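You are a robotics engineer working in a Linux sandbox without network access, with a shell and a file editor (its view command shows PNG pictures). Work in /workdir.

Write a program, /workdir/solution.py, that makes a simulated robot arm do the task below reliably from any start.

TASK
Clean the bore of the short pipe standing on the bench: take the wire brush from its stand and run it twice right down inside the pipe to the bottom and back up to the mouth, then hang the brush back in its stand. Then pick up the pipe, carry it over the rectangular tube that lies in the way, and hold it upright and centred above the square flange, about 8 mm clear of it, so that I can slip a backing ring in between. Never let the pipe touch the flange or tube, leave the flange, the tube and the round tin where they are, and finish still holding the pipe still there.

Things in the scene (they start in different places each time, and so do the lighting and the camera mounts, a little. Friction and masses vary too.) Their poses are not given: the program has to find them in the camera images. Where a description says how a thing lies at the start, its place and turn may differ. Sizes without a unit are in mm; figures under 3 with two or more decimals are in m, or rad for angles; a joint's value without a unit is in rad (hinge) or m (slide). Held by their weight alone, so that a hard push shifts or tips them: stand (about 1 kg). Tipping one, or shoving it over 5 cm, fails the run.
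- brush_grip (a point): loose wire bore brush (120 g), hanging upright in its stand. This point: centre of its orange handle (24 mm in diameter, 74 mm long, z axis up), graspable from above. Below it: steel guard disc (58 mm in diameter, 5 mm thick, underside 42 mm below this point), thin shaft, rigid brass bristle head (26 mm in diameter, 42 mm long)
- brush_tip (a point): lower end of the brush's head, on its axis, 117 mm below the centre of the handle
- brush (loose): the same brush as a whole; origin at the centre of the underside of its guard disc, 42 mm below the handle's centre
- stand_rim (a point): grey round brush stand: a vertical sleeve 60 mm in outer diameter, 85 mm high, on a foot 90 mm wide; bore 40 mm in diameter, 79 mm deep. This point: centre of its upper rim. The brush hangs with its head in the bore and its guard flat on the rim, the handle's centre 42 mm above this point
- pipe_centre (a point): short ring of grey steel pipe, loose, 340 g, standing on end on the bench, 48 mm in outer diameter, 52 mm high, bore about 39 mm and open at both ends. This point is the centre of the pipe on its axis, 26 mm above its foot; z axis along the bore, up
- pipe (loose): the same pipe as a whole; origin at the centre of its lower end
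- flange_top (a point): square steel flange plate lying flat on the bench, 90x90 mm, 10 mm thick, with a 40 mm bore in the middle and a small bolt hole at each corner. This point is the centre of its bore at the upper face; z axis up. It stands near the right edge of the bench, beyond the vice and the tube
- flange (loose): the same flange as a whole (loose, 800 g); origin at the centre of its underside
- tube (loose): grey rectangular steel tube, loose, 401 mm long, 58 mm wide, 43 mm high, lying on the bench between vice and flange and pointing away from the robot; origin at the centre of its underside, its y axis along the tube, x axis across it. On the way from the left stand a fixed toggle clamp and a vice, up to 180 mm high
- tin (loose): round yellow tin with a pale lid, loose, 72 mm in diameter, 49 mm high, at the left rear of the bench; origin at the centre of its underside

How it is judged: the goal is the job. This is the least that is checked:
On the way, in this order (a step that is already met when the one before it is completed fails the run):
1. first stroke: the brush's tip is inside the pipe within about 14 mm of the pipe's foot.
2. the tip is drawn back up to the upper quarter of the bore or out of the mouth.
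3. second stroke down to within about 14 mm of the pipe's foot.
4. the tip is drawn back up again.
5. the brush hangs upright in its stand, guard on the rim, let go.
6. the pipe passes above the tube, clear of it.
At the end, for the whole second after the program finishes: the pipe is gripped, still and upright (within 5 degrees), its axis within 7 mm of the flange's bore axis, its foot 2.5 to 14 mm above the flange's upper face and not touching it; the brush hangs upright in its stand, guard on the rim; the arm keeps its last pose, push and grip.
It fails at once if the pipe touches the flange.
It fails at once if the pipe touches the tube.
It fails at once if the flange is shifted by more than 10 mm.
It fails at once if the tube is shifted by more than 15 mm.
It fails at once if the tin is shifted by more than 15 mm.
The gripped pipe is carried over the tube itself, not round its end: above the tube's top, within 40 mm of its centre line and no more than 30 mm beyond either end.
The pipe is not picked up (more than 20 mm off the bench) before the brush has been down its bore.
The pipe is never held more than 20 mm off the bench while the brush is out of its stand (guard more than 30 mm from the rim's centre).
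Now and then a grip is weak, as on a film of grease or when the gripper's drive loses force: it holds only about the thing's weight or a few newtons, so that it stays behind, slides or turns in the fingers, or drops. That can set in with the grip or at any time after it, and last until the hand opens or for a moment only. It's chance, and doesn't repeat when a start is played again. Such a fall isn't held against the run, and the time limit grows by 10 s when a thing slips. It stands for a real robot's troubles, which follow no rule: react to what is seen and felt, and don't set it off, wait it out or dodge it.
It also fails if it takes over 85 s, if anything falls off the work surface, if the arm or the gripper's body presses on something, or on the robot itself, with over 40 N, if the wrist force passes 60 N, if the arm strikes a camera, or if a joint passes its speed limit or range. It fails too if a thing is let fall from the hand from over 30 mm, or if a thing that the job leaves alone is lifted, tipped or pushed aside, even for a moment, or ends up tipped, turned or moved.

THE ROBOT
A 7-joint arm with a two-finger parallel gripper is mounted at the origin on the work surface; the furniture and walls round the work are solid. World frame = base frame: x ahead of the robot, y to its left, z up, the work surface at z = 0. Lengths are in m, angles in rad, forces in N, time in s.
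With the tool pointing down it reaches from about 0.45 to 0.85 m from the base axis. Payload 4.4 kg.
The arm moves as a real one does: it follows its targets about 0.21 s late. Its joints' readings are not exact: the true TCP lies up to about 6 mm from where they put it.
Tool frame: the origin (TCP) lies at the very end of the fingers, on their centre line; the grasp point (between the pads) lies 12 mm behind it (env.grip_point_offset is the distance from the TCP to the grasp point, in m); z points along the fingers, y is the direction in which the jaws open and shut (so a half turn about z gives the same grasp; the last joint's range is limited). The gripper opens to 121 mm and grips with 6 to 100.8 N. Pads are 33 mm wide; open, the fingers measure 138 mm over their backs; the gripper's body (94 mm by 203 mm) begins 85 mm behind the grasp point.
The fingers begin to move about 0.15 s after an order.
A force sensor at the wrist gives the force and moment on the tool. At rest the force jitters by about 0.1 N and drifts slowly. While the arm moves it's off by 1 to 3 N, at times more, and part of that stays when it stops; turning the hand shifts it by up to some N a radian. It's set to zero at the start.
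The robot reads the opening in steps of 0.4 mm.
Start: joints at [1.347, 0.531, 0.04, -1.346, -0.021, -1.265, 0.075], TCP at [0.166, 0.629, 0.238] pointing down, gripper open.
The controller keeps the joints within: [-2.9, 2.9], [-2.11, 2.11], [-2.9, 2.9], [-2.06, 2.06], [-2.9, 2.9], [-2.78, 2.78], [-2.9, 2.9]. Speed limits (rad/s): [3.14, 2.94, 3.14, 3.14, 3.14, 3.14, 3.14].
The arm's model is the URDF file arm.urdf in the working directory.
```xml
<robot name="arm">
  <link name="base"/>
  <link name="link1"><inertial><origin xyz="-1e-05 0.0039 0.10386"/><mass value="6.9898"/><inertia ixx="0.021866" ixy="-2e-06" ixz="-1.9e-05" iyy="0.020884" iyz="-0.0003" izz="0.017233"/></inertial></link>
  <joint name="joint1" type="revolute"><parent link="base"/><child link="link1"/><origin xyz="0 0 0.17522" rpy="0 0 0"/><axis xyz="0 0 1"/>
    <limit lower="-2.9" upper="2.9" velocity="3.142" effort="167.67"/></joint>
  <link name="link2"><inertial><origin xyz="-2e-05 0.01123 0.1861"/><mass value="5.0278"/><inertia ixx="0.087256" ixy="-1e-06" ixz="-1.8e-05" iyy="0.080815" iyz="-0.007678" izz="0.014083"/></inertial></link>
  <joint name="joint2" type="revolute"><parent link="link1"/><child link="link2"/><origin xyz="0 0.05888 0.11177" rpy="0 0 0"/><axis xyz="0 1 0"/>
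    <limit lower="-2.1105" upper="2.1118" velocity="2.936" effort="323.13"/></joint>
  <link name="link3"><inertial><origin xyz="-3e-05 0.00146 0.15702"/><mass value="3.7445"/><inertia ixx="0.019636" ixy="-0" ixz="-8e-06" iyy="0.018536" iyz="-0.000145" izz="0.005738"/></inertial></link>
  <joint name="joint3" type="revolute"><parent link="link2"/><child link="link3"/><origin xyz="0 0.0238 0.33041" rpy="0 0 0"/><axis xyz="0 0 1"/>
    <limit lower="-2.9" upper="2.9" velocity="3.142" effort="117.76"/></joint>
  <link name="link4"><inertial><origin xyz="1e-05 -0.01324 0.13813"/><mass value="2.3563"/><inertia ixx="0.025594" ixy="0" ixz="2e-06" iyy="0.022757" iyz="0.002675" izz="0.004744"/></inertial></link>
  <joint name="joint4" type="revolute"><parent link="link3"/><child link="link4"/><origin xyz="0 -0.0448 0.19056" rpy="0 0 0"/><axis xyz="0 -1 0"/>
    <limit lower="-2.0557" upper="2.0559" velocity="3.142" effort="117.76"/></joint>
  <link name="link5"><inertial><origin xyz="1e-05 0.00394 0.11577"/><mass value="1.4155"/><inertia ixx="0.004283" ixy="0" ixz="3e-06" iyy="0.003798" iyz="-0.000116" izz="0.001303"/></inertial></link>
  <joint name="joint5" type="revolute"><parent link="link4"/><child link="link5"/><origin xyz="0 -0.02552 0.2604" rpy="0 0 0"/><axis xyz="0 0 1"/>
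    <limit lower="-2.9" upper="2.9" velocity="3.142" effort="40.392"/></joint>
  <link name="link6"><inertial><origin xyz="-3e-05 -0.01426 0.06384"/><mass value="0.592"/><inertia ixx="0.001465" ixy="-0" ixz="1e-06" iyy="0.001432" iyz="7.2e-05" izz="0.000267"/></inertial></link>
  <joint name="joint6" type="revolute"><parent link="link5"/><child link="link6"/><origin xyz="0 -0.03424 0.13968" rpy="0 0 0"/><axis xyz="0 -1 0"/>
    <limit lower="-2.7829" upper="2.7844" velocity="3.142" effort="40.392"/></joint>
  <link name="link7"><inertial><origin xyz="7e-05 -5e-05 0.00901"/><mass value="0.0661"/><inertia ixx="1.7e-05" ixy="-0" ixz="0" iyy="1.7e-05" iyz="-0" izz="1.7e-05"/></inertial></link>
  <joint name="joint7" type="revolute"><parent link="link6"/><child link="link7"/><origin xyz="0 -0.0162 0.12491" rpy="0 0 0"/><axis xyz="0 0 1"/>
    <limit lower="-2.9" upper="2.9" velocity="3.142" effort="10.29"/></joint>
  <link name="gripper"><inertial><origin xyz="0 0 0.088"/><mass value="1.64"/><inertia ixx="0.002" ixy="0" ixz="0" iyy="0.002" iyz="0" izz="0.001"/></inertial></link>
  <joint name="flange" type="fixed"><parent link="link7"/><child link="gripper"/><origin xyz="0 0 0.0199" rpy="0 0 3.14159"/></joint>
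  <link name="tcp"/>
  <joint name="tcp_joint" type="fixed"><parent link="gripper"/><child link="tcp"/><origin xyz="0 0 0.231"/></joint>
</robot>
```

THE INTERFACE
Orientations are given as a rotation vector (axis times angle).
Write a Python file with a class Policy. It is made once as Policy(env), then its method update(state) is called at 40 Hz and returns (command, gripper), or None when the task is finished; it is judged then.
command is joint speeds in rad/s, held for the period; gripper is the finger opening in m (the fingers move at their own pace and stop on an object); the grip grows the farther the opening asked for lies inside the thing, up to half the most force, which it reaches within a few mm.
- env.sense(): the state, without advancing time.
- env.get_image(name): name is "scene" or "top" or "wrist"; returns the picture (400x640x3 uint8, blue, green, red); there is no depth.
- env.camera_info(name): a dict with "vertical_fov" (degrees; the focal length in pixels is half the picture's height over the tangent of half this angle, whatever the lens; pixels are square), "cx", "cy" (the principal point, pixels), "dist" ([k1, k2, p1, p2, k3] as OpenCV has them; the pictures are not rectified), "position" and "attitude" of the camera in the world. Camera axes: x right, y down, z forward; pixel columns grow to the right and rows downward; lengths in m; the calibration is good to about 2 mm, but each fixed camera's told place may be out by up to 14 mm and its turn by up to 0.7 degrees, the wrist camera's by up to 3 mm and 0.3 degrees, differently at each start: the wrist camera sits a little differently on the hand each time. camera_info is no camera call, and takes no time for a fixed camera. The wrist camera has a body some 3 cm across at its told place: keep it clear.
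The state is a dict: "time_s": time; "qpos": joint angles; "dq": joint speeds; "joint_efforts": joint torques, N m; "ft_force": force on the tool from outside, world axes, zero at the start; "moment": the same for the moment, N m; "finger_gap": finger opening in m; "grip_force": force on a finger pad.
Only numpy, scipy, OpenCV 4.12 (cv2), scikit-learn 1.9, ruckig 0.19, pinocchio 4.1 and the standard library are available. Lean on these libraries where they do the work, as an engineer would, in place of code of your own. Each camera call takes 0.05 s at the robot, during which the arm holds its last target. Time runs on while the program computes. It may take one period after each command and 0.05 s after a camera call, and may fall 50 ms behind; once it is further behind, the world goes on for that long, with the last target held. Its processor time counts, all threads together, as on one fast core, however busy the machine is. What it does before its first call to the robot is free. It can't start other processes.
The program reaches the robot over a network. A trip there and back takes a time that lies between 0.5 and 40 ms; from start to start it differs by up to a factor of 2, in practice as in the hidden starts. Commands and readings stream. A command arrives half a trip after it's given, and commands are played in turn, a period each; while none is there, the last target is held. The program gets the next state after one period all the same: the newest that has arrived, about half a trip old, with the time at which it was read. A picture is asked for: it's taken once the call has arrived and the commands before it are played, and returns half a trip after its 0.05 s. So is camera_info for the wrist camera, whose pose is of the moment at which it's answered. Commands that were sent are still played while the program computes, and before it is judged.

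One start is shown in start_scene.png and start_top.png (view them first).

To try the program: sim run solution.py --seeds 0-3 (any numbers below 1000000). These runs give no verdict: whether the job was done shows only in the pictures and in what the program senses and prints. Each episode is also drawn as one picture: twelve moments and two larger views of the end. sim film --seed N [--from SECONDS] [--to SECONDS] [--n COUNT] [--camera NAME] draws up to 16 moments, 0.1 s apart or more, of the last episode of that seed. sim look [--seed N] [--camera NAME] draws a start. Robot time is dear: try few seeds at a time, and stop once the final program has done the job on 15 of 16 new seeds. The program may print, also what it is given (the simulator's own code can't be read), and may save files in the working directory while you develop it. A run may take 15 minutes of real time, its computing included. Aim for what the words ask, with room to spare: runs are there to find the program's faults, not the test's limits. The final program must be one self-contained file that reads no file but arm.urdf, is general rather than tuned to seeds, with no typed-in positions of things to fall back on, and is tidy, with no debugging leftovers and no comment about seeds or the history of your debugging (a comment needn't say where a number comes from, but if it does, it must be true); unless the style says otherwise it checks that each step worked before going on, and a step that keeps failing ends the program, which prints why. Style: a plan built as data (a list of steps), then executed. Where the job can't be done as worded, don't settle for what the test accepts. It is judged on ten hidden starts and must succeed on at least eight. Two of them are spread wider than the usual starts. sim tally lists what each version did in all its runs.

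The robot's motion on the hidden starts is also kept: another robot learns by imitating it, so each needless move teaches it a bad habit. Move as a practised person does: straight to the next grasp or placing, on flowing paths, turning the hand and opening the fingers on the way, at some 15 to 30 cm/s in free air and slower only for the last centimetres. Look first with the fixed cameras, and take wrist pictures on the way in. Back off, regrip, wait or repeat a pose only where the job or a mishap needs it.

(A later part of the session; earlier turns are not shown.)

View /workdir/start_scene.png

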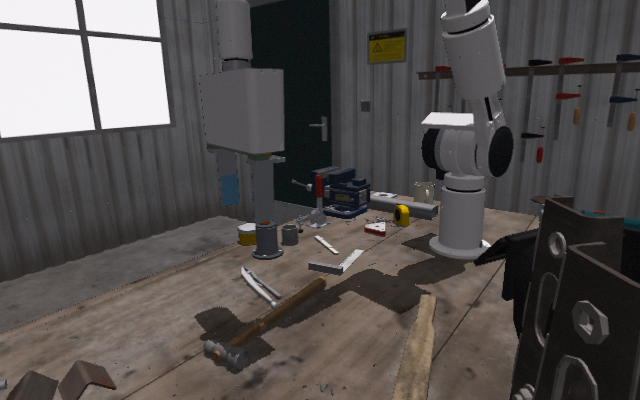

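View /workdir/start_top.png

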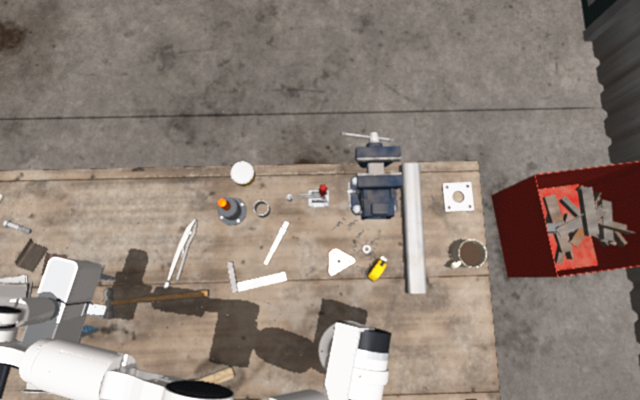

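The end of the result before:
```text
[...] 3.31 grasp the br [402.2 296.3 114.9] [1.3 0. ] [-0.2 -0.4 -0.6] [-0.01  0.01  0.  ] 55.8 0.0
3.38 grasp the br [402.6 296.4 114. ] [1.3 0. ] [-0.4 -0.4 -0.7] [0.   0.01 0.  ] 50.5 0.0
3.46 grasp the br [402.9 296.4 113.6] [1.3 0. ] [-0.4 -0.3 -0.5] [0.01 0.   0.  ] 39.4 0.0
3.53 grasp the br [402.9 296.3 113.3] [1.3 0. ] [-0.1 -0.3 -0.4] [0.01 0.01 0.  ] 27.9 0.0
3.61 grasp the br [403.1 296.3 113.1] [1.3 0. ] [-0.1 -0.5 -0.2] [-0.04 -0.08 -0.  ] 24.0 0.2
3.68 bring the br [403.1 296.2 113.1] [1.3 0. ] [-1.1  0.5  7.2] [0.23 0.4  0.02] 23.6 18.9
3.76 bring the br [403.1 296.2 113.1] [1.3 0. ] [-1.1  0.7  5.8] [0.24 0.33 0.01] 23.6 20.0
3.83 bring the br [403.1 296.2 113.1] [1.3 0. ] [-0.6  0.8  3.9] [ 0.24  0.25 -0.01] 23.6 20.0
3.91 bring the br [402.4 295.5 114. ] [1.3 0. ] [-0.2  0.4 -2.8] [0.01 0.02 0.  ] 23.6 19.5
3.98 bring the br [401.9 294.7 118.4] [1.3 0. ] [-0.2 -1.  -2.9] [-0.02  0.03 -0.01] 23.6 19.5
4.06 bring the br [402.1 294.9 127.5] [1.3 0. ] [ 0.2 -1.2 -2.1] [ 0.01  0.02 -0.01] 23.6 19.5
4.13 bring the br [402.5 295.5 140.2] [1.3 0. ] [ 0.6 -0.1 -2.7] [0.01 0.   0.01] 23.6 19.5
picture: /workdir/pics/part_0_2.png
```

View /workdir/pics/part_0_2.png

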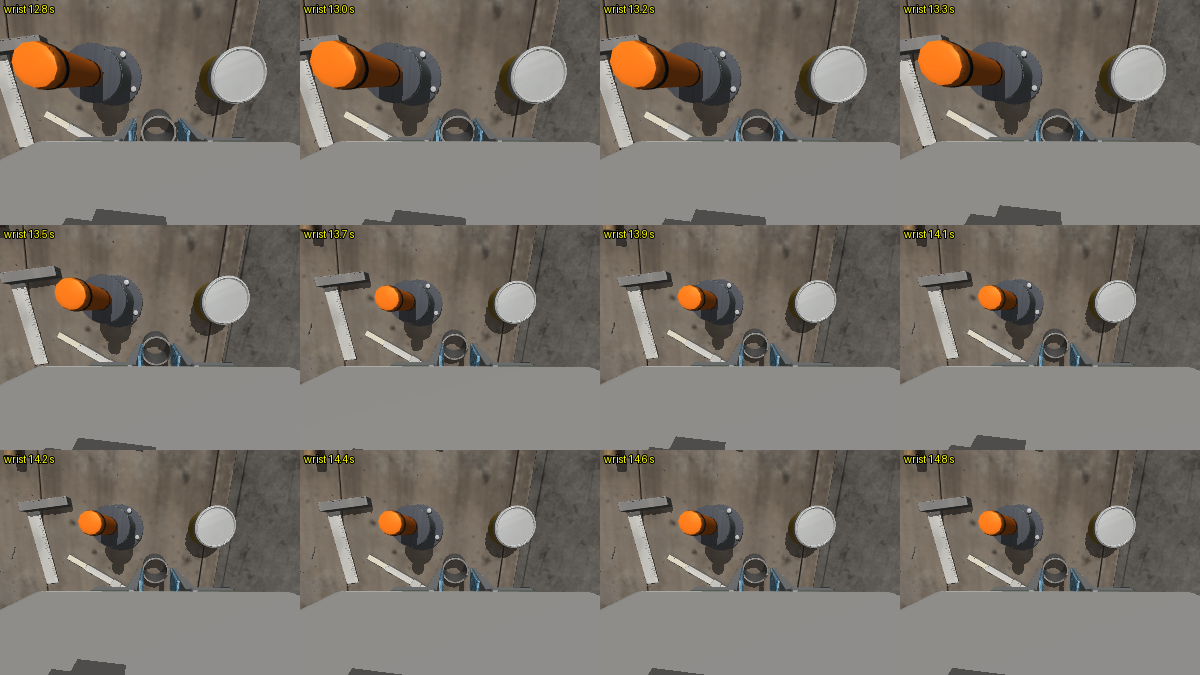

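```bash
cd /workdir/dev; cat > t7.py <<'E'
import sys; sys.path.insert(0,'/workdir')
from k import *
import solution as S
from scipy.optimize import least_squares
o=[]
for fn,xy in (('17992173831',(.389,-.351)),('17992174994',(.448,-.387)),('17992175053',(.5016,-.364)),('17992175023',(.4736,-.371)),('17992175641',(.472,-.346)),('17992175671',(.4946,-.325))):
    L=pickle.load(open(f'logs/{fn}.pkl','rb'))
    top=S.Overhead(S.View(L['other'][0][2],L['infos']['top'])); P=top.flange(); 
    for p in L['pics'][-4:]:
        v=S.View(p['im'],L['infos']['wrist'],pin.SE3(p['pose'])); tcp=pin.SE3(p['tcp']); v.clear[248:]=0
        v.hide(S.transform(tcp*pin.SE3(p['held'][1]),S.PIPE.corners()))
        for side in (-1,1):
            box = np.meshgrid([-S.PAD_HALF, S.PAD_HALF], side * (p['gap']/2 + np.array([0, S.FINGER_THICKNESS])), [0, -.097]); v.hide(S.transform(tcp, np.stack(box, -1).reshape(-1, 3)))
        P,q=S.locate(v,S.FLANGE,pin.SE3(P.rotation,np.array([*xy,0])),.01)
        pts,px,n=S.outline(v,S.FLANGE,P); off,st=S.find_edges(v,v.tint/.06,px,n,3); g=v.sees(px)&(st>.4)
        outer=np.linalg.norm(pts[:,:2],axis=1)>.03
        print(fn,round(p['speed'],2),P.translation[:2]*1e3,round(q,2),'outer',off[g&outer].mean().round(2),'bore',off[g&~outer].mean().round(2), 'tool x',(tcp.rotation[:,0]@(P.translation-[*xy,0])*1e3).round(1))
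    im=cv2.resize(np.clip(p['im'][120:260,250:410]*1.5,0,255).astype(np.uint8),None,fx=4,fy=4,interpolation=cv2.INTER_CUBIC)
    for a,gg in zip(px,g): cv2.circle(im,tuple(((a-[250,120]+.5)*4).astype(int)),1,(0,255,0) if gg else (0,0,255),-1)
    o.append(im)
cv2.imwrite('/tmp/a.png',np.vstack([np.hstack(o[:3]),np.hstack(o[3:])]))
E
python3 t7.py 2>/dev/null
```

View /tmp/a.png

```text
17992173831 0.28 [ 388.9842 -348.9866] 0.98 outer 0.29 bore 0.61 tool x -1.4
17992173831 0.25 [ 389.1696 -348.9786] 0.71 outer 0.59 bore 0.64 tool x -1.4
17992173831 0.16 [ 389.4872 -351.1891] 0.47 outer 0.38 bore nan tool x 0.5
17992173831 0.0 [ 389.3659 -351.5884] 0.48 outer 0.52 bore nan tool x 0.7
17992174994 0.28 [ 447.2965 -384.9118] 0.98 outer 0.2 bore 0.16 tool x -1.9
17992174994 0.29 [ 447.3849 -384.6669] 0.92 outer 0.38 bore nan tool x -2.2
17992174994 0.21 [ 448.0272 -387.2621] 0.49 outer 0.01 bore nan tool x 0.2
17992174994 0.0 [ 448.0077 -387.5972] 0.51 outer 0.15 bore nan tool x 0.5
17992175053 0.28 [ 500.4108 -363.9223] 1.0 outer 0.36 bore 0.17 tool x -0.9
17992175053 0.26 [ 501.296  -361.6708] 1.0 outer 0.62 bore nan tool x -2.0
17992175053 0.21 [ 501.5977 -363.8861] 0.42 outer 0.38 bore nan tool x -0.1
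17992175053 0.0 [ 501.5648 -364.5006] 0.43 outer 0.29 bore nan tool x 0.4
17992175023 0.27 [ 472.748 -367.177] 1.0 outer 0.06 bore 0.19 tool x -3.3
17992175023 0.31 [ 473.3102 -370.4624] 1.0 outer 0.29 bore nan tool x -0.6
17992175023 0.21 [ 473.5523 -371.0935] 0.51 outer -0.05 bore nan tool x 0.1
17992175023 0.0 [ 473.7189 -371.7978] 0.48 outer -0.36 bore nan tool x 0.7
17992175641 0.28 [ 471.1259 -343.6669] 1.0 outer 0.43 bore 0.34 tool x -2.2
17992175641 0.28 [ 471.5152 -343.8352] 0.96 outer 0.79 bore nan tool x -2.0
17992175641 0.21 [ 471.8158 -345.8443] 0.44 outer 0.45 bore nan tool x -0.2
17992175641 0.0 [ 472.0051 -346.4082] 0.41 outer 0.13 bore nan tool x 0.3
17992175671 0.17 [ 492.5204 -326.0066] 0.98 outer 0.48 bore 0.25 tool x -1.4
17992175671 0.26 [ 494.2457 -323.2312] 0.92 outer 0.78 bore nan tool x -1.5
17992175671 0.21 [ 494.4298 -325.2247] 0.48 outer 0.93 bore nan tool x 0.1
17992175671 0.0 [ 494.56   -325.7245] 0.5 outer 0.92 bore nan tool x 0.6
```

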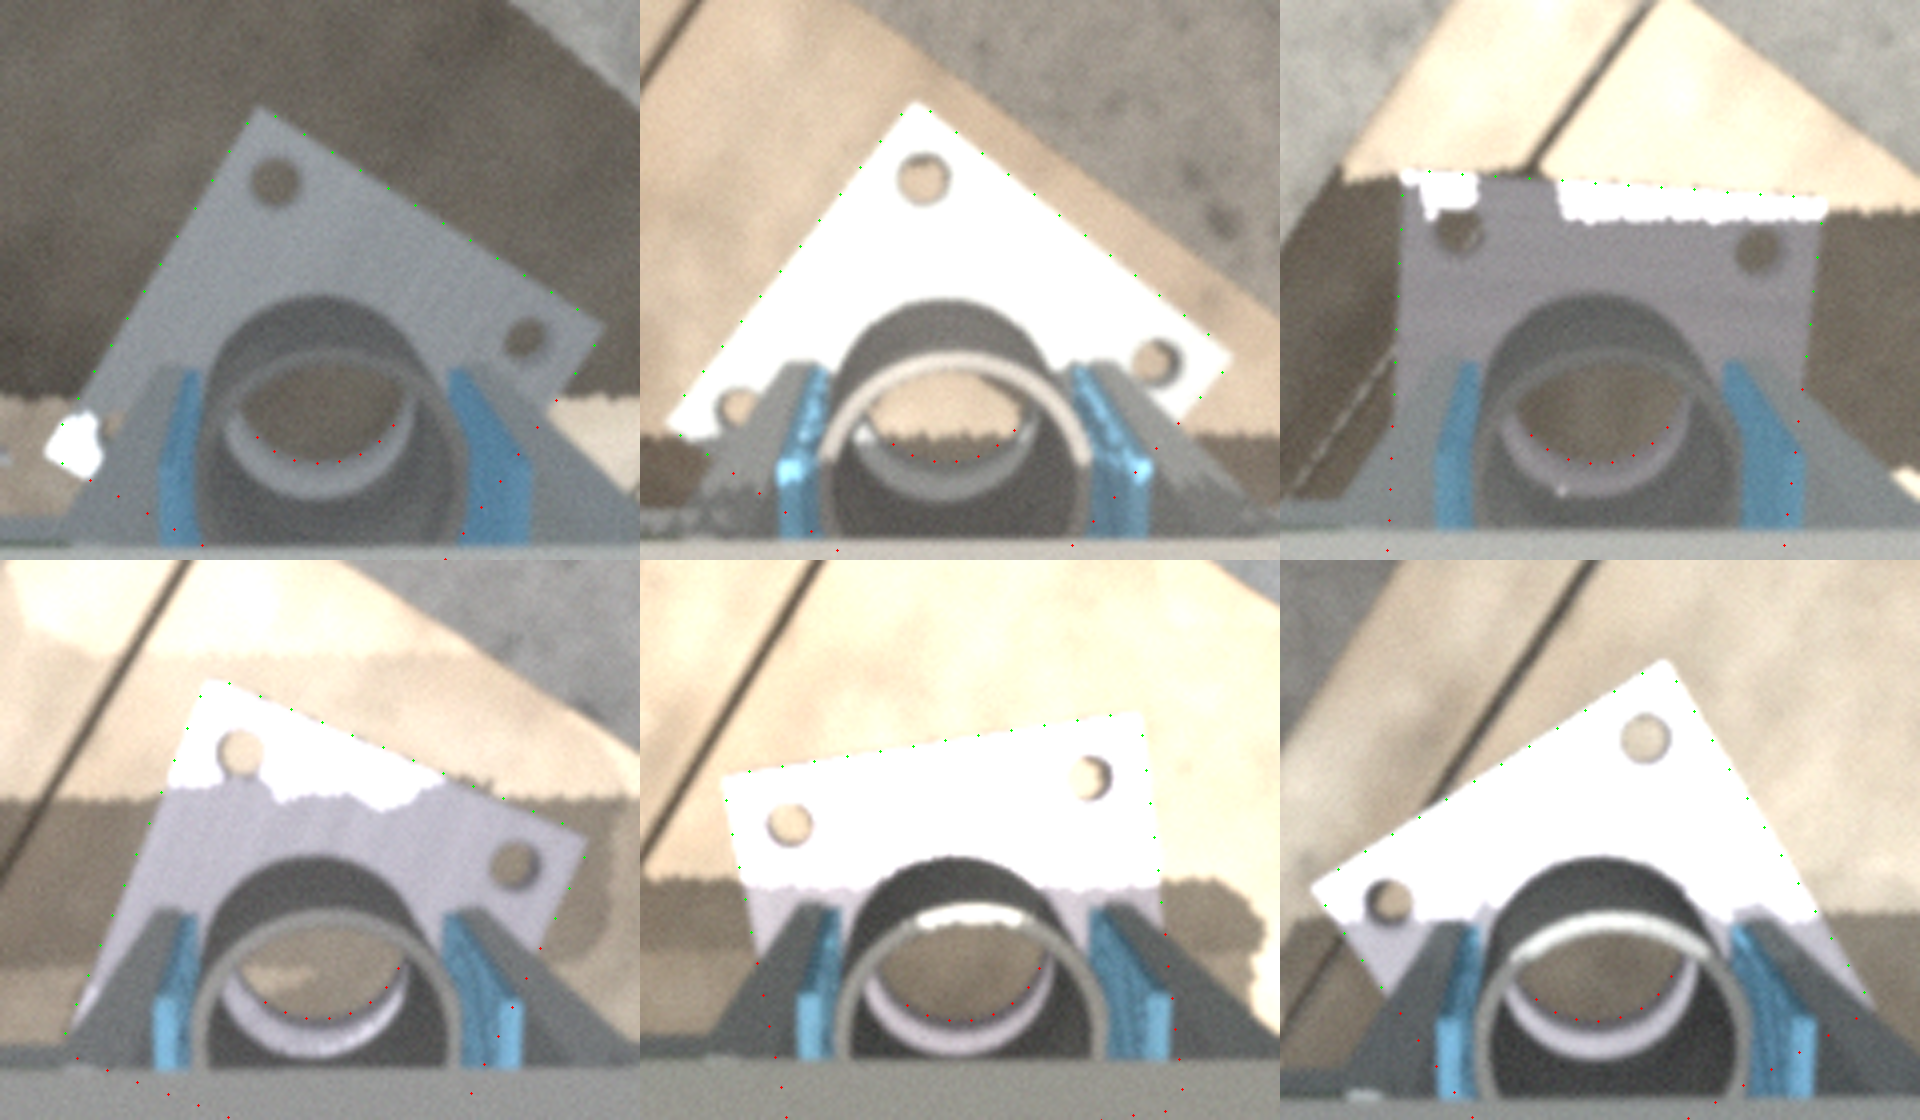

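```bash
cd /workdir; python3 - <<'E'
s=open('solution.py').read()
def between(a,b,new):
    global s
    i=s.index(a); j=s.index(b,i) if b else len(s); s=s[:i]+new+s[j:]
def rep(a,b):
    global s
    assert s.count(a)==1,(a,s.count(a)); s=s.replace(a,b)

rep("from collections import deque\nfrom dataclasses import dataclass, field","from collections import Counter, deque\nfrom dataclasses import dataclass")
rep("CONTACT_FORCE = 9.0\n","SETTLING_ERROR = 0.0012\nCONTACT_FORCE = 9.0\n")
rep('''def transform(pose''','''def leaning(angles, height):
    """A turn by a horizontal rotation vector about the point at a height on the z axis."""
    pivot = frame([0, 0], height)
    return pivot * pin.SE3(pin.exp3(np.array([angles[0], angles[1], 0.0])), np.zeros(3)) * pivot.inverse()


def transform(pose''')
between("        self.across = Profile([x, y, bearing","    def observe",'''        self.across = Profile([x, y], [TRAVEL_SPEED] * 2, [0.8] * 2)
        self.turn = Profile([bearing(self.tcp.rotation[:, 0]), 0.0], [1.3, 0.8], [3.5, 2.0])
        self.upward = Profile([z], [LIFT_SPEED], [0.9])

''')
rep("return self.across.position[2]","return self.turn.position[0]")
between("    def head_for","    def rise_to",'''    def head_for(self, xy, yaw, pitch=0.0):
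        """Go straight to a place, and be done with the turning well before getting there."""
        way = np.abs(xy - self.across.position) + 1e-9
        length = np.linalg.norm(way)
        if distance(xy, self.across.goal) > 0.04:
            self.across.speed[:] = TRAVEL_SPEED * way.max() / length
        if yaw != self.turn.goal[0]:
            self.turn.speed[0] = np.clip(abs(yaw - self.yaw) / (0.6 * length / TRAVEL_SPEED), 0.4, 1.5)
        self.across.goal, self.turn.goal = np.array(xy), np.array([yaw, pitch])

''')
between("        left = self.across.goal - self.across.position","    def joint_speeds",'''        return distance(self.across.goal, self.across.position) + 0.04 * np.abs(self.turn.goal - self.turn.position).sum()

    def speed(self):
        return distance3(self.tcp, self.tcp_at(self.time - 2 * DT)) / (2 * DT)

    def brake(self):
        for profile in (self.across, self.turn, self.upward):
            profile.brake()

    def recoil(self):
        """Pull the target back to just above where the lagging arm really is."""
        self.across.reset(self.tcp.translation[:2])
        self.turn.brake()
        self.upward.reset([self.tcp.translation[2] + 0.002])

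'''.replace("distance3(self.tcp, self.tcp_at(self.time - 2 * DT))","np.linalg.norm(self.tcp.translation - self.tcp_at(self.time - 2 * DT).translation)"))
rep('''        self.across.advance()
        self.upward.advance()
        x, y, yaw, pitch = self.across.position
        goal = pin.SE3(self.attitude(yaw, pitch), np.array([x, y, self.height]))
''','''        for profile in (self.across, self.turn, self.upward):
            profile.advance()
        goal = pin.SE3(self.attitude(*self.turn.position), np.r_[self.across.position, self.height])
''')
rep('''    def advance(self):''','''    def brake(self):
        velocity = np.array(self.input.current_velocity)
        self.goal = self.position + velocity * (np.abs(velocity) / (2 * np.array(self.input.max_acceleration)) + 0.07)

    def advance(self):''')

between("    def hide(self","@dataclass\nclass Shape",'''    def hide(self, points):
        """Mark what lies behind the convex hull of some points as out of sight."""
        hull = cv2.convexHull(self.project(points).round().astype(np.int32))
        cv2.fillConvexPoly(self.clear, hull, 0)
        cv2.polylines(self.clear, [hull], True, 0, 7)

    def contrast(self, inner, outer, tint_step):
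        """How well pairs of pixels straddle an edge (1 is clear). With no tint step, any edge counts."""
        tint = self.sample(self.tint, inner) - self.sample(self.tint, outer)
        if tint_step:
            return tint / tint_step
        return np.hypot(tint / STEEL, (self.sample(self.light, inner) - self.sample(self.light, outer)) / 0.2)

    def edges(self, pixels, normals, reach, tint_step):
        """Offset and contrast of the clearest edge along each normal."""
        steps = np.arange(-reach, reach + 0.01, 0.5)
        line = pixels[:, None] + steps[:, None] * normals[:, None]
        contrast = self.contrast(line - normals[:, None], line + normals[:, None], tint_step)
        near = np.abs(np.arange(len(steps)) - contrast.argmax(1)[:, None]) <= 3
        weight = near * np.maximum(contrast - 0.5 * contrast.max(1, keepdims=True), 0) + 1e-12
        return (weight * steps).sum(1) / weight.sum(1), contrast.max(1)


class WristView(View):
    """A wrist picture, with the hand's own body and fingers marked as out of sight."""

    def __init__(self, image, info, mount, tcp, gap, speed):
        super().__init__(image, info, tcp * mount)
        self.tcp, self.gap, self.speed = tcp, gap, speed
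        edge = self.project(tcp.act(np.array([BODY_SIGHT_EDGE, 0.0, -FINGER_LENGTH])))
        self.clear[int(edge[1]) - 5:] = 0
        for side in (-1, 1):
            box = np.meshgrid([-PAD_HALF, PAD_HALF], side * (gap / 2 + np.array([0, FINGER_THICKNESS])), [0, -FINGER_LENGTH])
            self.hide(transform(tcp, np.stack(box, -1).reshape(-1, 3)))

    def jaw_offset(self):
        """How far along the jaws' axis the pads appear from where they are: the camera's own error."""
        offsets = []
        for side in (-1, 1):
            tip = transform(self.tcp, np.c_[np.linspace(-0.010, 0.010, 9), np.full(9, side * self.gap / 2), np.zeros(9)])
            pixels = self.project(tip)
            inward = self.project(tip - side * 1e-3 * self.tcp.rotation[:, 1]) - pixels
            scale = np.linalg.norm(inward, axis=1)
            offset, _ = self.edges(pixels, inward / scale[:, None], 9, STEEL)
            offsets.append(-side * 1e-3 * np.median(offset / scale))
        return float(np.mean(offsets))


''')
rep('''class View:
''','''STEEL, ORANGE = 0.06, -0.30     # least step in tint from the background to a clear edge


class View:
''')
rep("    sign: int = 1       # +1 if its tint is above its background's\n","    tint_step: float = STEEL\n")
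rep("sign=-1)","ORANGE)")
between("EDGE_CONTRAST = 0.06","class Overhead",'''

def outline(view, shape, pose):
    """A shape's silhouette: points in its own frame, their pixels, and outward normals in the picture."""
    points, normals = shape.silhouette(pose.actInv(view.pose.translation))
    pixels = view.project(transform(pose, points))
    along = view.project(transform(pose, points + 1e-3 * np.cross([0, 0, 1], normals))) - pixels
    outward = view.project(transform(pose, points + 1e-3 * normals)) - pixels
    across = along[:, ::-1] * [1, -1] / np.linalg.norm(along, axis=1, keepdims=True)
    return points, pixels, across * np.sign((across * outward).sum(1, keepdims=True))


def fit_outline(view, shape, place, grids, springs, tint_step):
    """Fit a shape's silhouette to the edges in a picture.

    `place` makes a pose of a few numbers, each about 1 per mm of movement. The first two are searched over
    `grids`, then all are refined while `springs` pull them towards zero. Returns the numbers and the share of
    the silhouette that was found."""
    def pixels_at(x, points):
        return view.project(transform(place(x), points))

    x = np.zeros(len(springs))
    points, pixels, normals = outline(view, shape, place(x))
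    first, second = (np.stack([pixels_at(value * unit, points) - pixels for value in grid], 1)
                     for grid, unit in zip(grids, np.eye(len(x))))
    tried = pixels[:, None, None] + first[:, :, None] + second[:, None]
    step = 1.5 * normals[:, None, None]
    score = (np.clip(view.contrast(tried - step, tried + step, tint_step), -1, 1) * view.sees(tried)).sum(0)
    score -= np.abs(springs[0] * grids[0])[:, None] + np.abs(springs[1] * grids[1])
    x[:2] = [grid[i] for grid, i in zip(grids, np.unravel_index(score.argmax(), score.shape))]
    for reach in (3.0, 2.0):
        points, pixels, normals = outline(view, shape, place(x))
        offset, contrast = view.edges(pixels, normals, reach, tint_step)
        good = view.sees(pixels) & (contrast > 0.4)
        if good.sum() < 8:
            return x, 0.0
        edges = (pixels + offset[:, None] * normals)[good]

        def misfit(y):
            """The last number lets the whole silhouette swell a little, as blur makes it do."""
            off = ((pixels_at(y[:-1], points[good]) - edges) * normals[good]).sum(1)
            return np.r_[off + y[-1], springs * y[:-1], y[-1]]

        result = least_squares(misfit, np.r_[x, 0.0], loss="soft_l1", f_scale=0.4, max_nfev=6)
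        x = result.x[:-1]
    return x, float((np.abs(result.fun[:good.sum()]) < 1.0).sum() / len(points))


def locate(view, shape, pose, search):
    """Find an upright thing within `search` of a pose. Returns its pose and the share of it that was seen."""
    def place(x):
        return pose * frame(x[:2] / 1000, yaw=x[2] / 50 if shape is FLANGE else 0.0)

    grid = np.arange(-1000 * search, 1000 * search + 1, 1.5)
    x, share = fit_outline(view, shape, place, (grid, grid), np.full(3, 0.01), shape.tint_step)
    return place(x), share


def locate_leaning_brush(view, pipe_xy):
    """The pose of a brush that stands on its tip in the pipe, and the share of its handle that was seen."""
    def place(x):
        return frame(pipe_xy, -TIP_HEIGHT) * leaning(x / 110, TIP_HEIGHT + 0.021)

    grid = np.arange(-42, 43, 2.0)
    x, share = fit_outline(view, HANDLE, place, (grid, grid), np.full(2, 0.01), ORANGE)
    return place(x), share


''')
rep('''        weight = share ** 2 / (0.0003 ** 2 + (0.004 * slant) ** 2 + (0.008 * speed) ** 2)''',
    '''        turn_error = 0.005 * (abs(sight[2]) - 0.2)
        weight = share / (0.0003 ** 2 + turn_error ** 2 + (0.004 * slant) ** 2 + (0.006 * view.speed) ** 2)''')
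rep("    def update(self, view, speed):","    def update(self, view):")

between("@dataclass\nclass Grip",None,'''class Grip:
    """A thing in the hand: its pose in the tool frame, and how firmly it is held."""

    def __init__(self, name, width, shape, cover, pose, view):
        self.name, self.width, self.shape, self.cover = name, width, shape, cover
        self.first_pose, self.pose, self.firm_force = pose, pose, 0.0
        self.first_seen, _ = self.measure(view)
        self.shift = np.zeros(3)

    def moved(self, x):
        """The first pose after a slide along the fingers, a turn about the jaws' axis and a shift across (mm)."""
        return frame([x[2] / 1000, 0], x[0] / 1000) * leaning([0, x[1] / 30], -0.015) * self.first_pose

    def measure(self, view):
        place = lambda x: view.tcp * self.moved(x)
        if self.shape is HANDLE:
            return fit_outline(view, HANDLE, place, (np.arange(-12.0, 50), np.zeros(1)), np.array([0.01, 9, 9]), ORANGE)
        return fit_outline(view, PIPE, place, (np.arange(-4.0, 30), np.arange(-8, 8.1, 0.5)), np.array([0.1, 0.2, 0.5]), None)

    def has_moved(self, view):
        """Whether the thing sits differently in the fingers than when last seen; follows it if so."""
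        seen, share = self.measure(view)
        shift = seen - self.first_seen
        if share < 0.1 or (np.abs(shift - self.shift) < [3.0, 1.2, 2.0]).all():
            return False
        self.shift, self.pose = shift, self.moved(shift)
        return True

    @property
    def pitch(self):
        """The hand's pitch at which the thing is upright."""
        up = self.pose.rotation[:, 2]
        return float(np.arctan2(-up[0], -up[2]))

    def offset(self, yaw):
        """From the TCP to the thing's origin when it is upright."""
        return Arm.attitude(yaw, self.pitch) @ self.pose.translation


class Job:
    """The skills that the plan's steps use. Each is a generator that yields once a control period."""

    def __init__(self, env, arm):
        self.env, self.arm = env, arm
        self.held = None
        self.stand = None
        self.brush_hangs = True

    # Sensing

    def picture(self):
        arm = self.arm
        image = self.env.get_image("wrist")
        arm.observe(self.env.sense())
        tcp = arm.tcp_at(arm.time - PICTURE_AGE)
        return WristView(image, self.wrist_info, self.mount, tcp, arm.state["finger_gap"], arm.speed())

    def glance(self, *things):
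        """Take a wrist picture to refine where things stand. Returns whether the held thing has moved."""
        view = self.picture()
        moved = bool(self.held) and self.held.has_moved(view)
        if self.held:
            view.hide(transform(view.tcp * self.held.pose, self.held.cover.corners()))
        for thing in things:
            thing.update(view)
        return moved

    def glance_with_brush(self, *things):
        require(not self.glance(*things), "the brush has slid in the fingers")

    def in_sight(self, thing):
        local = (self.arm.tcp * self.mount).actInv(np.r_[thing.xy, thing.shape.high])
        return abs(local[0] / local[2]) < 0.9 and -0.55 < local[1] / local[2] < 0.02

    def grip_force(self):
        return max(self.arm.history[-i]["grip_force"] for i in (1, 2))

    def grip_is_weak(self):
        return self.grip_force() < 0.8 * self.held.firm_force

    def watch_grip(self):
        """Notice a thing that is gone, or a grip that fades while the thing can still be put straight down."""
        grip = self.held
        if not grip:
            return
        if self.grip_force() < 0.2:
            self.held = None
            raise Mishap(f"the {grip.name} has slipped out of the fingers")
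        grip.firm_force = max(grip.firm_force, min(self.arm.history[-i]["grip_force"] for i in (1, 2, 3)))
        can_put_down = grip.shape is HANDLE or distance(self.arm.tcp.translation, self.pipe.xy) < 0.05
        if self.grip_is_weak() and can_put_down and not self.putting_down:
            raise Mishap(f"the grip on the {grip.name} is fading")

    # Moving

    def until(self, done, limit, complaint):
        deadline = self.arm.time + limit
        while not done():
            require(self.arm.time < deadline, complaint)
            yield

    def pitch(self):
        return self.held.pitch if self.held else 0.0

    def hand_over(self, xy):
        """Where the TCP must be, at the yaw it is heading for, to have the held thing above a place."""
        return xy - self.held.offset(self.arm.turn.goal[0])[:2] if self.held else xy

    def hand_height(self, z):
        """The TCP's height that puts the held thing's origin, or else the TCP itself, at height `z`."""
        return z - self.held.offset(0.0)[2] if self.held else z

    def left_to(self, thing):
        return distance(self.arm.tcp.translation, thing.xy)

    def swing(self, target, yaw, top, leave, gate, reach, cues=(), via=None):
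        """Rise towards `top`, set off sideways at `leave`, and come down to `gate` over the last `reach`.

        Heights are of the held thing, or of the TCP. Each cue is a condition and what to do once it is met."""
        arm, cues = self.arm, list(cues)
        arm.rise_to(self.hand_height(top))
        yield from self.until(lambda: arm.height >= self.hand_height(leave) - 1e-4, 3.0, "the arm does not rise")
        while True:
            if cues and cues[0][0]():
                cues.pop(0)[1]()
            if via is not None and distance(arm.across.position, via) < 0.08:
                via = None
            arm.head_for(self.hand_over(target.xy) if via is None else via, yaw, self.pitch())
            left = arm.still_to_go() if via is None else np.inf
            arm.rise_to(self.hand_height(min(top, gate + (top - gate) * left / reach)))
            if left < 0.0015:
                return
            yield

    def lower(self, target, z, slow_from, speed, within, cues=()):
        """Go straight down to height `z`, at `speed` below `slow_from`. Returns False if something is in the way."""
        arm, cues = self.arm, list(cues)
        free_force, deadline = arm.force(), arm.time + 6.0
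        while arm.tcp.translation[2] > self.hand_height(z) + within:
            require(arm.time < deadline, "the arm does not get down")
            if arm.force()[2] - free_force[2] > CONTACT_FORCE:
                arm.recoil()
                return False
            if cues and cues[0][0]():
                cues.pop(0)[1]()
            arm.head_for(self.hand_over(target.xy), arm.turn.goal[0], self.pitch())
            braking = arm.height < self.hand_height(slow_from) + 0.025
            arm.rise_to(self.hand_height(z) - SETTLING_ERROR, speed if braking else LIFT_SPEED)
            yield
        return True

    def below(self, z):
        return lambda: self.arm.tcp.translation[2] < self.hand_height(z)

    def close_on(self, name, width, squeeze, thing, cover):
        arm = self.arm
        arm.opening = width - squeeze
        yield from self.until(lambda: abs(arm.state["finger_gap"] - width) < 0.003 and arm.state["grip_force"] > 5.0,
                              1.5, f"the fingers do not get hold of the {name}")
        view = self.picture()
        if thing.shape is PIPE:
            thing.weight = 1e-9
            thing.update(view)
        pose = arm.tcp.actInv(thing.pose)
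        pose.translation = pose.translation * [1, 0, 1]
        self.held, self.putting_down = Grip(name, width, thing.shape, cover, pose, view), False

    def let_go(self, opening):
        width, self.held = self.held.width, None
        self.arm.opening = opening
        yield from self.until(lambda: self.arm.state["finger_gap"] > width + 0.002, 1.5, "the fingers do not open")

    def come_up(self, z):
        self.arm.rise_to(z)
        yield from self.until(lambda: self.arm.tcp.translation[2] > z - 0.003 and self.arm.speed() < 0.03,
                              4.0, "the arm does not rise")

    # Choosing how to turn the hand

    def top_camera_error(self):
        return self.stand.xy - self.rough_stand

    def obstacles(self):
        """Upright cylinders (place, radius, height) round the pipe."""
        tin, clamp = self.tin + self.top_camera_error(), self.clamp + self.top_camera_error()
        clamp_arm = [(clamp + [0, y], 0.015, CLAMP_ARM_HEIGHT) for y in np.linspace(0.03, CLAMP_ARM, 4)]
        return [(self.stand.xy, STAND_RADIUS, HANDLE_FOOT), (self.stand.xy, HANDLE_RADIUS, HANDLE_TOP),
                (tin, TIN_RADIUS, TIN_HEIGHT), (clamp, 0.020, TALLEST), *clamp_arm]

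    def pipe_yaw(self):
        """The yaw that keeps the open hand round the pipe well clear of its neighbours with the least turning."""
        half = PIPE_OPENING / 2 + FINGER_THICKNESS
        fingers = np.array([[PAD_HALF, half], [-PAD_HALF, half], [-PAD_HALF, -half], [PAD_HALF, -half]])
        obstacles = [(place - self.pipe.xy, radius, BODY_OUTLINE if height > PIPE_GRIP_HEIGHT + FINGER_LENGTH else fingers)
                     for place, radius, height in self.obstacles()]

        def merit(yaw):
            axes = self.arm.attitude(yaw)[:2, :2]
            clearance = min(-cv2.pointPolygonTest(plan.astype(np.float32), tuple(place @ axes), True) - radius
                            for place, radius, plan in obstacles)
            return min(clearance, 0.022) - 0.003 * abs(yaw - self.arm.yaw)

        return max(self.arm.yaw_choices(self.pipe.xy), key=merit)

    def brush_yaw(self):
        """The yaw with the least turning that suits both stand and pipe and keeps the pipe in the camera's sight."""
        lean = self.brush.pose.rotation[:2, 2]
        yaws = self.arm.yaw_choices((self.stand.xy + self.pipe.xy) / 2)
        if np.linalg.norm(lean) > 0.04:
            # Jaws that close along the lean stand the brush up again.
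            square = bearing(lean) + np.pi / 2 + np.pi * np.arange(-2, 3)
            return min(square[(square >= yaws[0]) & (square <= yaws[-1])], key=lambda yaw: abs(yaw - self.arm.yaw))
        if self.pipe.sighted:
            return self.arm.yaw
        out_of_sight = np.maximum(np.abs(wrap(yaws - bearing(self.pipe.xy - self.stand.xy))) - 1.3, 0)
        return yaws[np.argmin(np.abs(yaws - self.arm.yaw) + 1.1 * np.abs(yaws - self.pipe_yaw()) + 10 * out_of_sight)]

    # The job's steps

    def survey(self):
        self.wrist_info = self.env.camera_info("wrist")
        self.mount = self.arm.tcp.actInv(View.told_pose(self.wrist_info))
        self.mount.translation = self.mount.translation - [0, self.picture().jaw_offset(), 0]
        top = Overhead(View(self.env.get_image("top"), self.env.camera_info("top")))
        self.rough_stand, self.tin, self.rough_flange = top.brush(), top.tin(), top.flange()
        self.tube_centre, self.tube_axis = top.tube(self.rough_flange.translation[:2])
        self.clamp = top.clamp((top.Y > self.tube_centre[1] + 0.1) & (top.Y < self.rough_stand[1] - 0.08) & (top.X > 0.35))
        self.pipe = Estimate(PIPE, frame(top.pipe((top.Y > self.clamp[1]) & ~top.near(self.rough_stand, 0.05))))
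        self.brush = self.stand = Estimate(HANDLE, frame(self.rough_stand))
        yield

    def grasp_brush(self):
        arm, brush = self.arm, self.brush
        upright = brush.pose.rotation[2, 2] > 0.999
        arm.opening = BRUSH_OPENING if upright else WIDE_OPENING
        look = lambda: self.glance(brush, self.pipe) if self.brush_hangs else None
        gate = HANDLE_TOP + 0.012
        yield from self.swing(brush, self.brush_yaw(), max(arm.height, gate), gate, gate, 0.15,
                              [(lambda: self.left_to(brush) < 0.22 and self.in_sight(brush), look)])
        if not brush.sighted:
            yield from self.until(lambda: self.left_to(brush) < 0.01, 2.0, "the arm does not get above the brush")
            look()
            require(brush.sighted, "the wrist camera does not show the brush")
        z = brush.pose.translation[2] + BRUSH_GRIP_HEIGHT
        arrived = yield from self.lower(brush, z, z, 0.12, 0.012, [(lambda: self.left_to(brush) < 0.006, look)])
        require(arrived, "the fingers ran into something at the brush")
        brush.pose = frame(brush.xy, brush.pose.translation[2])
        yield from self.close_on("brush", 2 * HANDLE_RADIUS, BRUSH_SQUEEZE, brush, GUARD)
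        self.brush_hangs = False

    def bring_brush_to(self, target, rim, cues=(), spare=0.0):
        """Carry the brush's tip to just above a rim, over the stand's on the way."""
        gate = rim + 0.010 + spare - TIP_HEIGHT
        if self.left_to(target) < 0.02:
            return
        top = STAND_HEIGHT + 0.018 + spare - TIP_HEIGHT
        reach = np.clip(self.left_to(target) - 0.06, 0.02, 0.08)
        yield from self.swing(target, self.arm.yaw, top, top - 0.015, gate, reach, cues)

    def bring_brush_to_pipe(self):
        pipe, arm = self.pipe, self.arm
        if self.left_to(pipe) < 0.02:
            yield from self.stroke_up(STROKE_TOP)
        lifted = lambda: not self.below(STAND_HEIGHT - 0.025)() and self.left_to(pipe) < 0.12
        yield from self.bring_brush_to(pipe, PIPE_HEIGHT, [(lifted, lambda: self.glance_with_brush(pipe))])
        require(pipe.sighted, "the wrist camera does not show the pipe")

    def stroke_down(self):
        arrived = yield from self.lower(self.pipe, STROKE_BOTTOM - TIP_HEIGHT, np.inf, STROKE_SPEED, 0.003)
        require(arrived, "the brush does not go down the bore")
        self.glance_with_brush()

    def stroke_up(self, towards):
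        """Draw the tip up to the mouth, heading for the height `towards`."""
        self.arm.rise_to(self.hand_height(towards - TIP_HEIGHT), STROKE_SPEED)
        yield from self.until(lambda: not self.below(PIPE_HEIGHT - 0.005 - TIP_HEIGHT)(), 3.0, "the brush does not come up")

    def hang_brush(self):
        stand = self.stand
        yield from self.bring_brush_to(stand, STAND_HEIGHT, [(lambda: self.left_to(stand) < 0.12, self.glance_with_brush)])
        arrived = yield from self.lower(stand, 0.0, 0.006, CREEP_SPEED, 0.002)
        require(arrived or self.below(0.008)(), "the brush does not go down into its stand")
        yield from self.let_go(PIPE_OPENING)

    def leave_brush(self):
        """Draw the hand up off the handle, and see on the way that the brush hangs in its stand."""
        self.arm.rise_to(HANDLE_TOP + 0.022)
        yield from self.until(lambda: not self.below(HANDLE_TOP - 0.025)(), 3.0, "the arm does not rise")
        self.brush_hangs = self.sees_brush_hanging(self.picture())
        require(self.brush_hangs, "the brush does not hang in its stand")

    def grasp_pipe(self):
        arm, pipe = self.arm, self.pipe
        arm.opening = PIPE_OPENING
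        gate = TALLEST - FINGER_LENGTH
        top = gate if self.left_to(pipe) < 0.03 else max(arm.height, HANDLE_TOP + 0.022)
        reach = np.clip(distance(pipe.xy, self.stand.xy) - 0.07, 0.012, 0.12)
        pipe.weight *= 0.1
        yield from self.swing(pipe, self.pipe_yaw(), top, top - 0.012, gate, reach)
        arrived = yield from self.lower(pipe, PIPE_GRIP_HEIGHT, PIPE_GRIP_HEIGHT + 0.01, 0.08, 0.008,
                                        [(lambda: self.left_to(pipe) < 0.02, lambda: self.glance(pipe))])
        require(arrived, "the fingers ran into something at the pipe")
        yield from self.close_on("pipe", 2 * PIPE_RADIUS, PIPE_SQUEEZE, pipe, PIPE)

    def carry_pipe(self):
        arm, start, error = self.arm, self.pipe.xy, self.top_camera_error()
        flange = self.flange = Estimate(FLANGE, frame(error) * self.rough_flange)
        tube, axis, normal = self.tube_centre + error, self.tube_axis, self.tube_axis[::-1] * [1, -1]
        crossing = start + (flange.xy - start) * ((tube - start) @ normal) / ((flange.xy - start) @ normal)
        via = tube + axis * np.clip((crossing - tube) @ axis, 0.04 - TUBE_LENGTH / 2, TUBE_LENGTH / 2 - 0.04)
        yaw = np.clip(arm.yaw + bearing(flange.xy) - bearing(start), bearing(normal) - 0.6, bearing(normal) + 0.6)
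        # Set off while still rising, as early as the nearest tall thing ahead allows.
        top = TALLEST + 0.025
        ahead = (via - start) / distance(via, start)
        free = start[1] - (self.clamp + error)[1] - 0.06
        if (self.stand.xy - start) @ ahead > -0.02:
            free = min(free, distance(self.stand.xy, start) - 0.07)
        leave = np.clip(top - 0.03 - free * LIFT_SPEED / TRAVEL_SPEED, 0.09, top - 0.02)
        look = lambda: self.glance(flange)
        yield from self.swing(flange, yaw, top, leave, TUBE_HEIGHT + 0.02, abs((flange.xy - tube) @ normal),
                              [(lambda: self.left_to(flange) < 0.19, look)], via)

    def hold_above_flange(self):
        arm, flange, z = self.arm, self.flange, FLANGE_HEIGHT + RING_GAP
        arrived = yield from self.lower(flange, z + 0.04, z, CREEP_SPEED, np.inf)
        self.glance(flange)
        require(flange.sighted, "the wrist camera does not show the flange")
        arrived = yield from self.lower(flange, z, z + 0.012, CREEP_SPEED, 0.001, [(self.below(z + 0.05), lambda: self.glance(flange))])
        require(arrived, "the pipe ran into something above the flange")
        yield from self.until(lambda: arm.speed() < 0.003, 1.5, "the arm does not settle")
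        require(not self.glance(flange), "the pipe is sliding in the fingers")

    # Steps after a mishap

    def sees_brush_hanging(self, view):
        pose, share = locate(view, HANDLE, self.stand.pose, 0.012)
        if share < 0.4 or distance(pose.translation, self.stand.xy) > 0.010:
            return False
        self.brush = Estimate(HANDLE, pose, sighted=True)
        return True

    def put_brush_down(self):
        """Stand a brush that is not held well in the pipe, if it is at the bore, or else hang it up."""
        self.putting_down = True
        self.glance()
        in_bore = self.left_to(self.pipe) < 0.02 and (self.below(PIPE_HEIGHT - 0.008 - TIP_HEIGHT)() or self.grip_is_weak())
        target, rim, rest = (self.pipe, PIPE_HEIGHT, -TIP_HEIGHT) if in_bore else (self.stand, STAND_HEIGHT, 0.0)
        yield from self.bring_brush_to(target, rim, spare=0.010)
        yield from self.lower(target, rest, rest + 0.015, 0.03, 0.001)
        require(self.below(rim - 0.02 - TIP_HEIGHT)(), "the brush cannot be put down")
        yield from self.let_go(BRUSH_OPENING)

    def find_brush(self):
        self.arm.opening = BRUSH_OPENING
        yield from self.come_up(HANDLE_TOP + 0.04)
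        view = self.picture()
        self.brush_hangs = self.sees_brush_hanging(view)
        if not self.brush_hangs:
            self.pipe.update(view)
            pose, share = locate_leaning_brush(view, self.pipe.xy)
            require(share > 0.4, "the brush is neither in its stand nor in the pipe")
            self.brush = Estimate(HANDLE, frame(self.pipe.xy, -TIP_HEIGHT) * pin.SE3(pose.rotation, np.zeros(3)), sighted=True)

    def put_pipe_down(self):
        """Stand a pipe that is not held well back where it was picked up."""
        self.putting_down = True
        self.glance()
        if self.left_to(self.pipe) > 0.02:
            top = TALLEST + 0.025
            yield from self.swing(self.pipe, self.pipe_yaw(), top, top - 0.02, top - 0.03, 0.02)
        yield from self.lower(self.pipe, 0.0, 0.015, 0.03, 0.001)
        require(self.below(0.025)(), "the pipe cannot be put down")
        yield from self.let_go(PIPE_OPENING)

    def find_pipe(self):
        self.arm.opening = PIPE_OPENING
        yield from self.come_up(max(self.arm.height, TALLEST - FINGER_LENGTH))
        pipe = Estimate(PIPE, self.pipe.pose)
        self.glance(pipe)
        require(pipe.sighted, "the pipe is not where it stood")
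        self.pipe = pipe


# --------------------------------------------------------------------------- plan

@dataclass(frozen=True)
class Step:
    """A skill to run. After a mishap, the steps of RECOVERIES[recovery] are run and it is tried again."""
    name: str
    skill: Callable
    recovery: str = ""
    args: tuple = ()
    unless: Callable = lambda job: False


def empty_handed(job):
    return job.held is None


def brush_hangs(job):
    return job.brush_hangs


GRASP_BRUSH = Step("grasp the brush", Job.grasp_brush, "free brush")
BRING_BRUSH = Step("bring the brush to the pipe", Job.bring_brush_to_pipe, "regrip brush")
HANG_BRUSH = Step("hang the brush up", Job.hang_brush, "regrip brush to hang it", unless=brush_hangs)
GRASP_PIPE = Step("grasp the pipe", Job.grasp_pipe, "free pipe")
CARRY_PIPE = Step("carry the pipe over the tube", Job.carry_pipe, "regrip pipe")

PLAN = [
    Step("survey the bench", Job.survey),
    GRASP_BRUSH,
    BRING_BRUSH,
    Step("first stroke down", Job.stroke_down, "brush back to pipe"),
    Step("first stroke up", Job.stroke_up, "brush back to pipe", (STROKE_TOP,)),
    Step("second stroke down", Job.stroke_down, "brush back to pipe"),
    Step("second stroke up", Job.stroke_up, "brush back to pipe", (STAND_HEIGHT + 0.018,)),
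    HANG_BRUSH,
    Step("leave the brush hanging", Job.leave_brush, "hang brush again", unless=brush_hangs),
    GRASP_PIPE,
    CARRY_PIPE,
    Step("hold the pipe above the flange", Job.hold_above_flange, "pipe back to flange"),
]

FREE_BRUSH = [Step("put the brush down", Job.put_brush_down, unless=empty_handed), Step("find the brush", Job.find_brush)]
FREE_PIPE = [Step("put the pipe down", Job.put_pipe_down, unless=empty_handed), Step("find the pipe", Job.find_pipe)]
GRASP_STRAY_BRUSH = Step("grasp the stray brush", Job.grasp_brush, "free brush", unless=brush_hangs)

RECOVERIES = {
    "": [],
    "free brush": FREE_BRUSH,
    "regrip brush": [*FREE_BRUSH, GRASP_BRUSH],
    "brush back to pipe": [*FREE_BRUSH, GRASP_BRUSH, BRING_BRUSH],
    "regrip brush to hang it": [*FREE_BRUSH, GRASP_STRAY_BRUSH],
    "hang brush again": [*FREE_BRUSH, GRASP_STRAY_BRUSH, HANG_BRUSH],
    "free pipe": FREE_PIPE,
    "regrip pipe": [*FREE_PIPE, GRASP_PIPE],
    "pipe back to flange": [*FREE_PIPE, GRASP_PIPE, CARRY_PIPE],
}


class Policy:
    def __init__(self, env):
        self.arm = Arm()
        self.job = Job(env, self.arm)
        self.arm.start(env.sense())
        self.execution = self.execute(PLAN)

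    def execute(self, plan):
        """Run the steps in turn, yielding once a control period."""
        agenda, failures = deque(plan), Counter()
        while agenda:
            step = self.step = agenda.popleft()
            if step.unless(self.job):
                continue
            try:
                for _ in step.skill(self.job, *step.args):
                    yield True
                    self.job.watch_grip()
            except Mishap as mishap:
                self.arm.brake()
                failures[step.name] += 1
                if failures[step.name] == MAX_TRIES:
                    print(f"Giving up: '{step.name}' failed {MAX_TRIES} times, last because {mishap}.")
                    yield from [True] * round(0.5 / DT)
                    return
                print(f"{self.arm.time:.1f} s, '{step.name}': {mishap}; recovering.")
                agenda.extendleft(reversed([*RECOVERIES[step.recovery], step]))
        print(f"Done after {self.arm.time:.1f} s.")

    def update(self, state):
        self.arm.observe(state)
        if not next(self.execution, False):
            return None
        return self.arm.joint_speeds(), self.arm.opening
''')
rep('''    def __init__(self, shape, pose):
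        self.shape, self.pose, self.weight = shape, pose, 0.0''','''    def __init__(self, shape, pose, sighted=False):
        self.shape, self.pose, self.weight = shape, pose, float(sighted)''')
rep("STROKE_BOTTOM, STROKE_TOP =","WIDE_OPENING = 0.118\nSTROKE_BOTTOM, STROKE_TOP =")
open('solution.py','w').write(s)
E
cd dev; cat > t8.py <<'E'
import sys,time; sys.path.insert(0,'/workdir')
from k import *
import solution as S
for fn in sorted(glob.glob('logs/*'))[int(sys.argv[1]):]:
    L=pickle.load(open(fn,'rb')); g=None
    print(fn,'brush force',np.median([s['grip_force'] for s in L['log'] if 'stroke' in s['step']]))
    for p in L['pics']:
        if not p['held']: g=None; continue
        tcp=pin.SE3(p['tcp']); v=S.WristView(p['im'],L['infos']['wrist'],tcp.inverse()*pin.SE3(p['pose']),tcp,p['gap'],0)
        sh=S.PIPE if p['held'][0]=='pipe' else S.HANDLE
        if g is None: g=S.Grip('',0,sh,sh,pin.SE3(p['held'][1]),v)
        t=time.time(); x,q=g.measure(v); print('  ',p['held'][0],round(p['t'],1),x.round(1),(x-g.first_seen).round(1),round(q,2),round(time.time()-t,3))
E
python3 t8.py 0
```

```text
logs/17992173831.pkl brush force 49.036412776767975
   brush 4.7 [ 0.7  0.  -0. ] [0. 0. 0.] 0.27 0.014
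   pipe 13.1 [-5.1 -1.3  3.5] [0. 0. 0.] 0.57 0.023
   pipe 14.7 [-5.7 -1.5  3.5] [-0.5 -0.2  0.1] 0.54 0.026
   pipe 16.3 [-3.  -1.6  2.8] [ 2.1 -0.3 -0.7] 0.52 0.024
   pipe 16.6 [-3.4 -1.6  2.8] [ 1.7 -0.3 -0.7] 0.49 0.026
   pipe 17.4 [-6.6 -1.2  3.7] [-1.4  0.1  0.2] 0.51 0.023
   pipe 18.2 [-3.6 -1.5  2.9] [ 1.5 -0.2 -0.6] 0.58 0.031
logs/17992174994.pkl brush force 19.416545731946826
   brush 4.8 [3.3 0.1 0. ] [0. 0. 0.] 0.29 0.017
   pipe 13.2 [-2.2 -1.2  1.9] [0. 0. 0.] 0.55 0.027
   pipe 15.4 [-5.4 -0.4  2. ] [-3.2  0.8  0.1] 0.56 0.031
   pipe 16.8 [-3.3 -1.3  2. ] [-1.  -0.1  0.2] 0.54 0.027
   pipe 17.3 [-5.4 -1.1  2.7] [-3.1  0.1  0.8] 0.53 0.028
   pipe 18.0 [-2.6 -1.3  2. ] [-0.4 -0.1  0.1] 0.55 0.028
   pipe 18.8 [-2.8 -1.4  2. ] [-0.5 -0.2  0.1] 0.6 0.028
logs/17992175023.pkl brush force 19.706982001662254
   brush 5.0 [8.8 0.1 0. ] [0. 0. 0.] 0.17 0.019
   pipe 13.2 [-0.4 -1.   1.8] [0. 0. 0.] 0.57 0.035
   pipe 15.3 [-1.  -1.2  2. ] [-0.6 -0.2  0.3] 0.57 0.034
   pipe 16.8 [-1.8 -0.9  2. ] [-1.4  0.1  0.2] 0.52 0.037
   pipe 17.3 [ 1.1 -2.1  3.5] [ 1.5 -1.1  1.7] 0.52 0.032
   pipe 17.9 [ 4.9 -2.5  2.6] [ 5.3 -1.5  0.8] 0.52 0.031
   pipe 18.7 [26.1 -0.6 -1.6] [26.5  0.3 -3.4] 0.53 0.031
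logs/17992175053.pkl brush force 19.53042760491371
   brush 4.8 [-4.4  0.  -0. ] [0. 0. 0.] 0.25 0.02
   pipe 13.0 [-2.3 -1.2  2.8] [0. 0. 0.] 0.6 0.032
   pipe 15.2 [-3.2 -1.3  3.2] [-0.8 -0.1  0.5] 0.59 0.033
   pipe 16.6 [-3.9 -1.6  3.4] [-1.6 -0.3  0.6] 0.58 0.03
   pipe 17.0 [-4.9 -1.5  3.5] [-2.5 -0.2  0.7] 0.52 0.032
   pipe 17.8 [-11.6   1.9   0.7] [-9.2  3.2 -2. ] 0.45 0.032
   pipe 18.6 [29.6  1.6 -4.1] [32.   2.9 -6.9] 0.55 0.035
logs/17992175315.pkl brush force 19.222885966300964
   brush 4.5 [-3.7 -0.  -0. ] [0. 0. 0.] 0.25 0.02
   pipe 13.0 [-3.3 -0.7  2.8] [0. 0. 0.] 0.58 0.032
logs/17992175641.pkl brush force 19.526240676641464
   brush 5.3 [-2.5 -0.  -0. ] [0. 0. 0.] 0.27 0.016
   pipe 14.0 [-2.7 -1.6  2.9] [0. 0. 0.] 0.56 0.033
   pipe 16.2 [-0.9 -0.8  2.2] [ 1.8  0.7 -0.6] 0.55 0.032
   pipe 17.5 [-0.4 -0.7  2.2] [ 2.3  0.9 -0.6] 0.56 0.033
   pipe 18.0 [-1.5 -1.4  3. ] [1.3 0.2 0.1] 0.57 0.033
   pipe 18.7 [-2.3 -0.9  2.9] [0.4 0.7 0.1] 0.56 0.033
   pipe 19.6 [21.7  1.7 -2.2] [24.4  3.3 -5. ] 0.61 0.021
logs/17992175671.pkl brush force 19.23773244023323
   brush 4.8 [ 0.4 -0.  -0. ] [0. 0. 0.] 0.27 0.013
   pipe 13.1 [-5.3 -0.9  2. ] [0. 0. 0.] 0.56 0.019
   pipe 14.8 [-5.2 -0.7  1.8] [ 0.2  0.2 -0.2] 0.59 0.019
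   pipe 17.1 [-7.2 -0.9  2.4] [-1.8 -0.   0.4] 0.47 0.021
   pipe 17.7 [-6.  -0.7  1.9] [-0.6  0.2 -0.1] 0.54 0.023
   pipe 18.4 [-7.4 -0.7  2.3] [-2.   0.2  0.3] 0.53 0.019
   pipe 19.2 [11.   4.6 -1.6] [16.4  5.5 -3.6] 0.29 0.022
```

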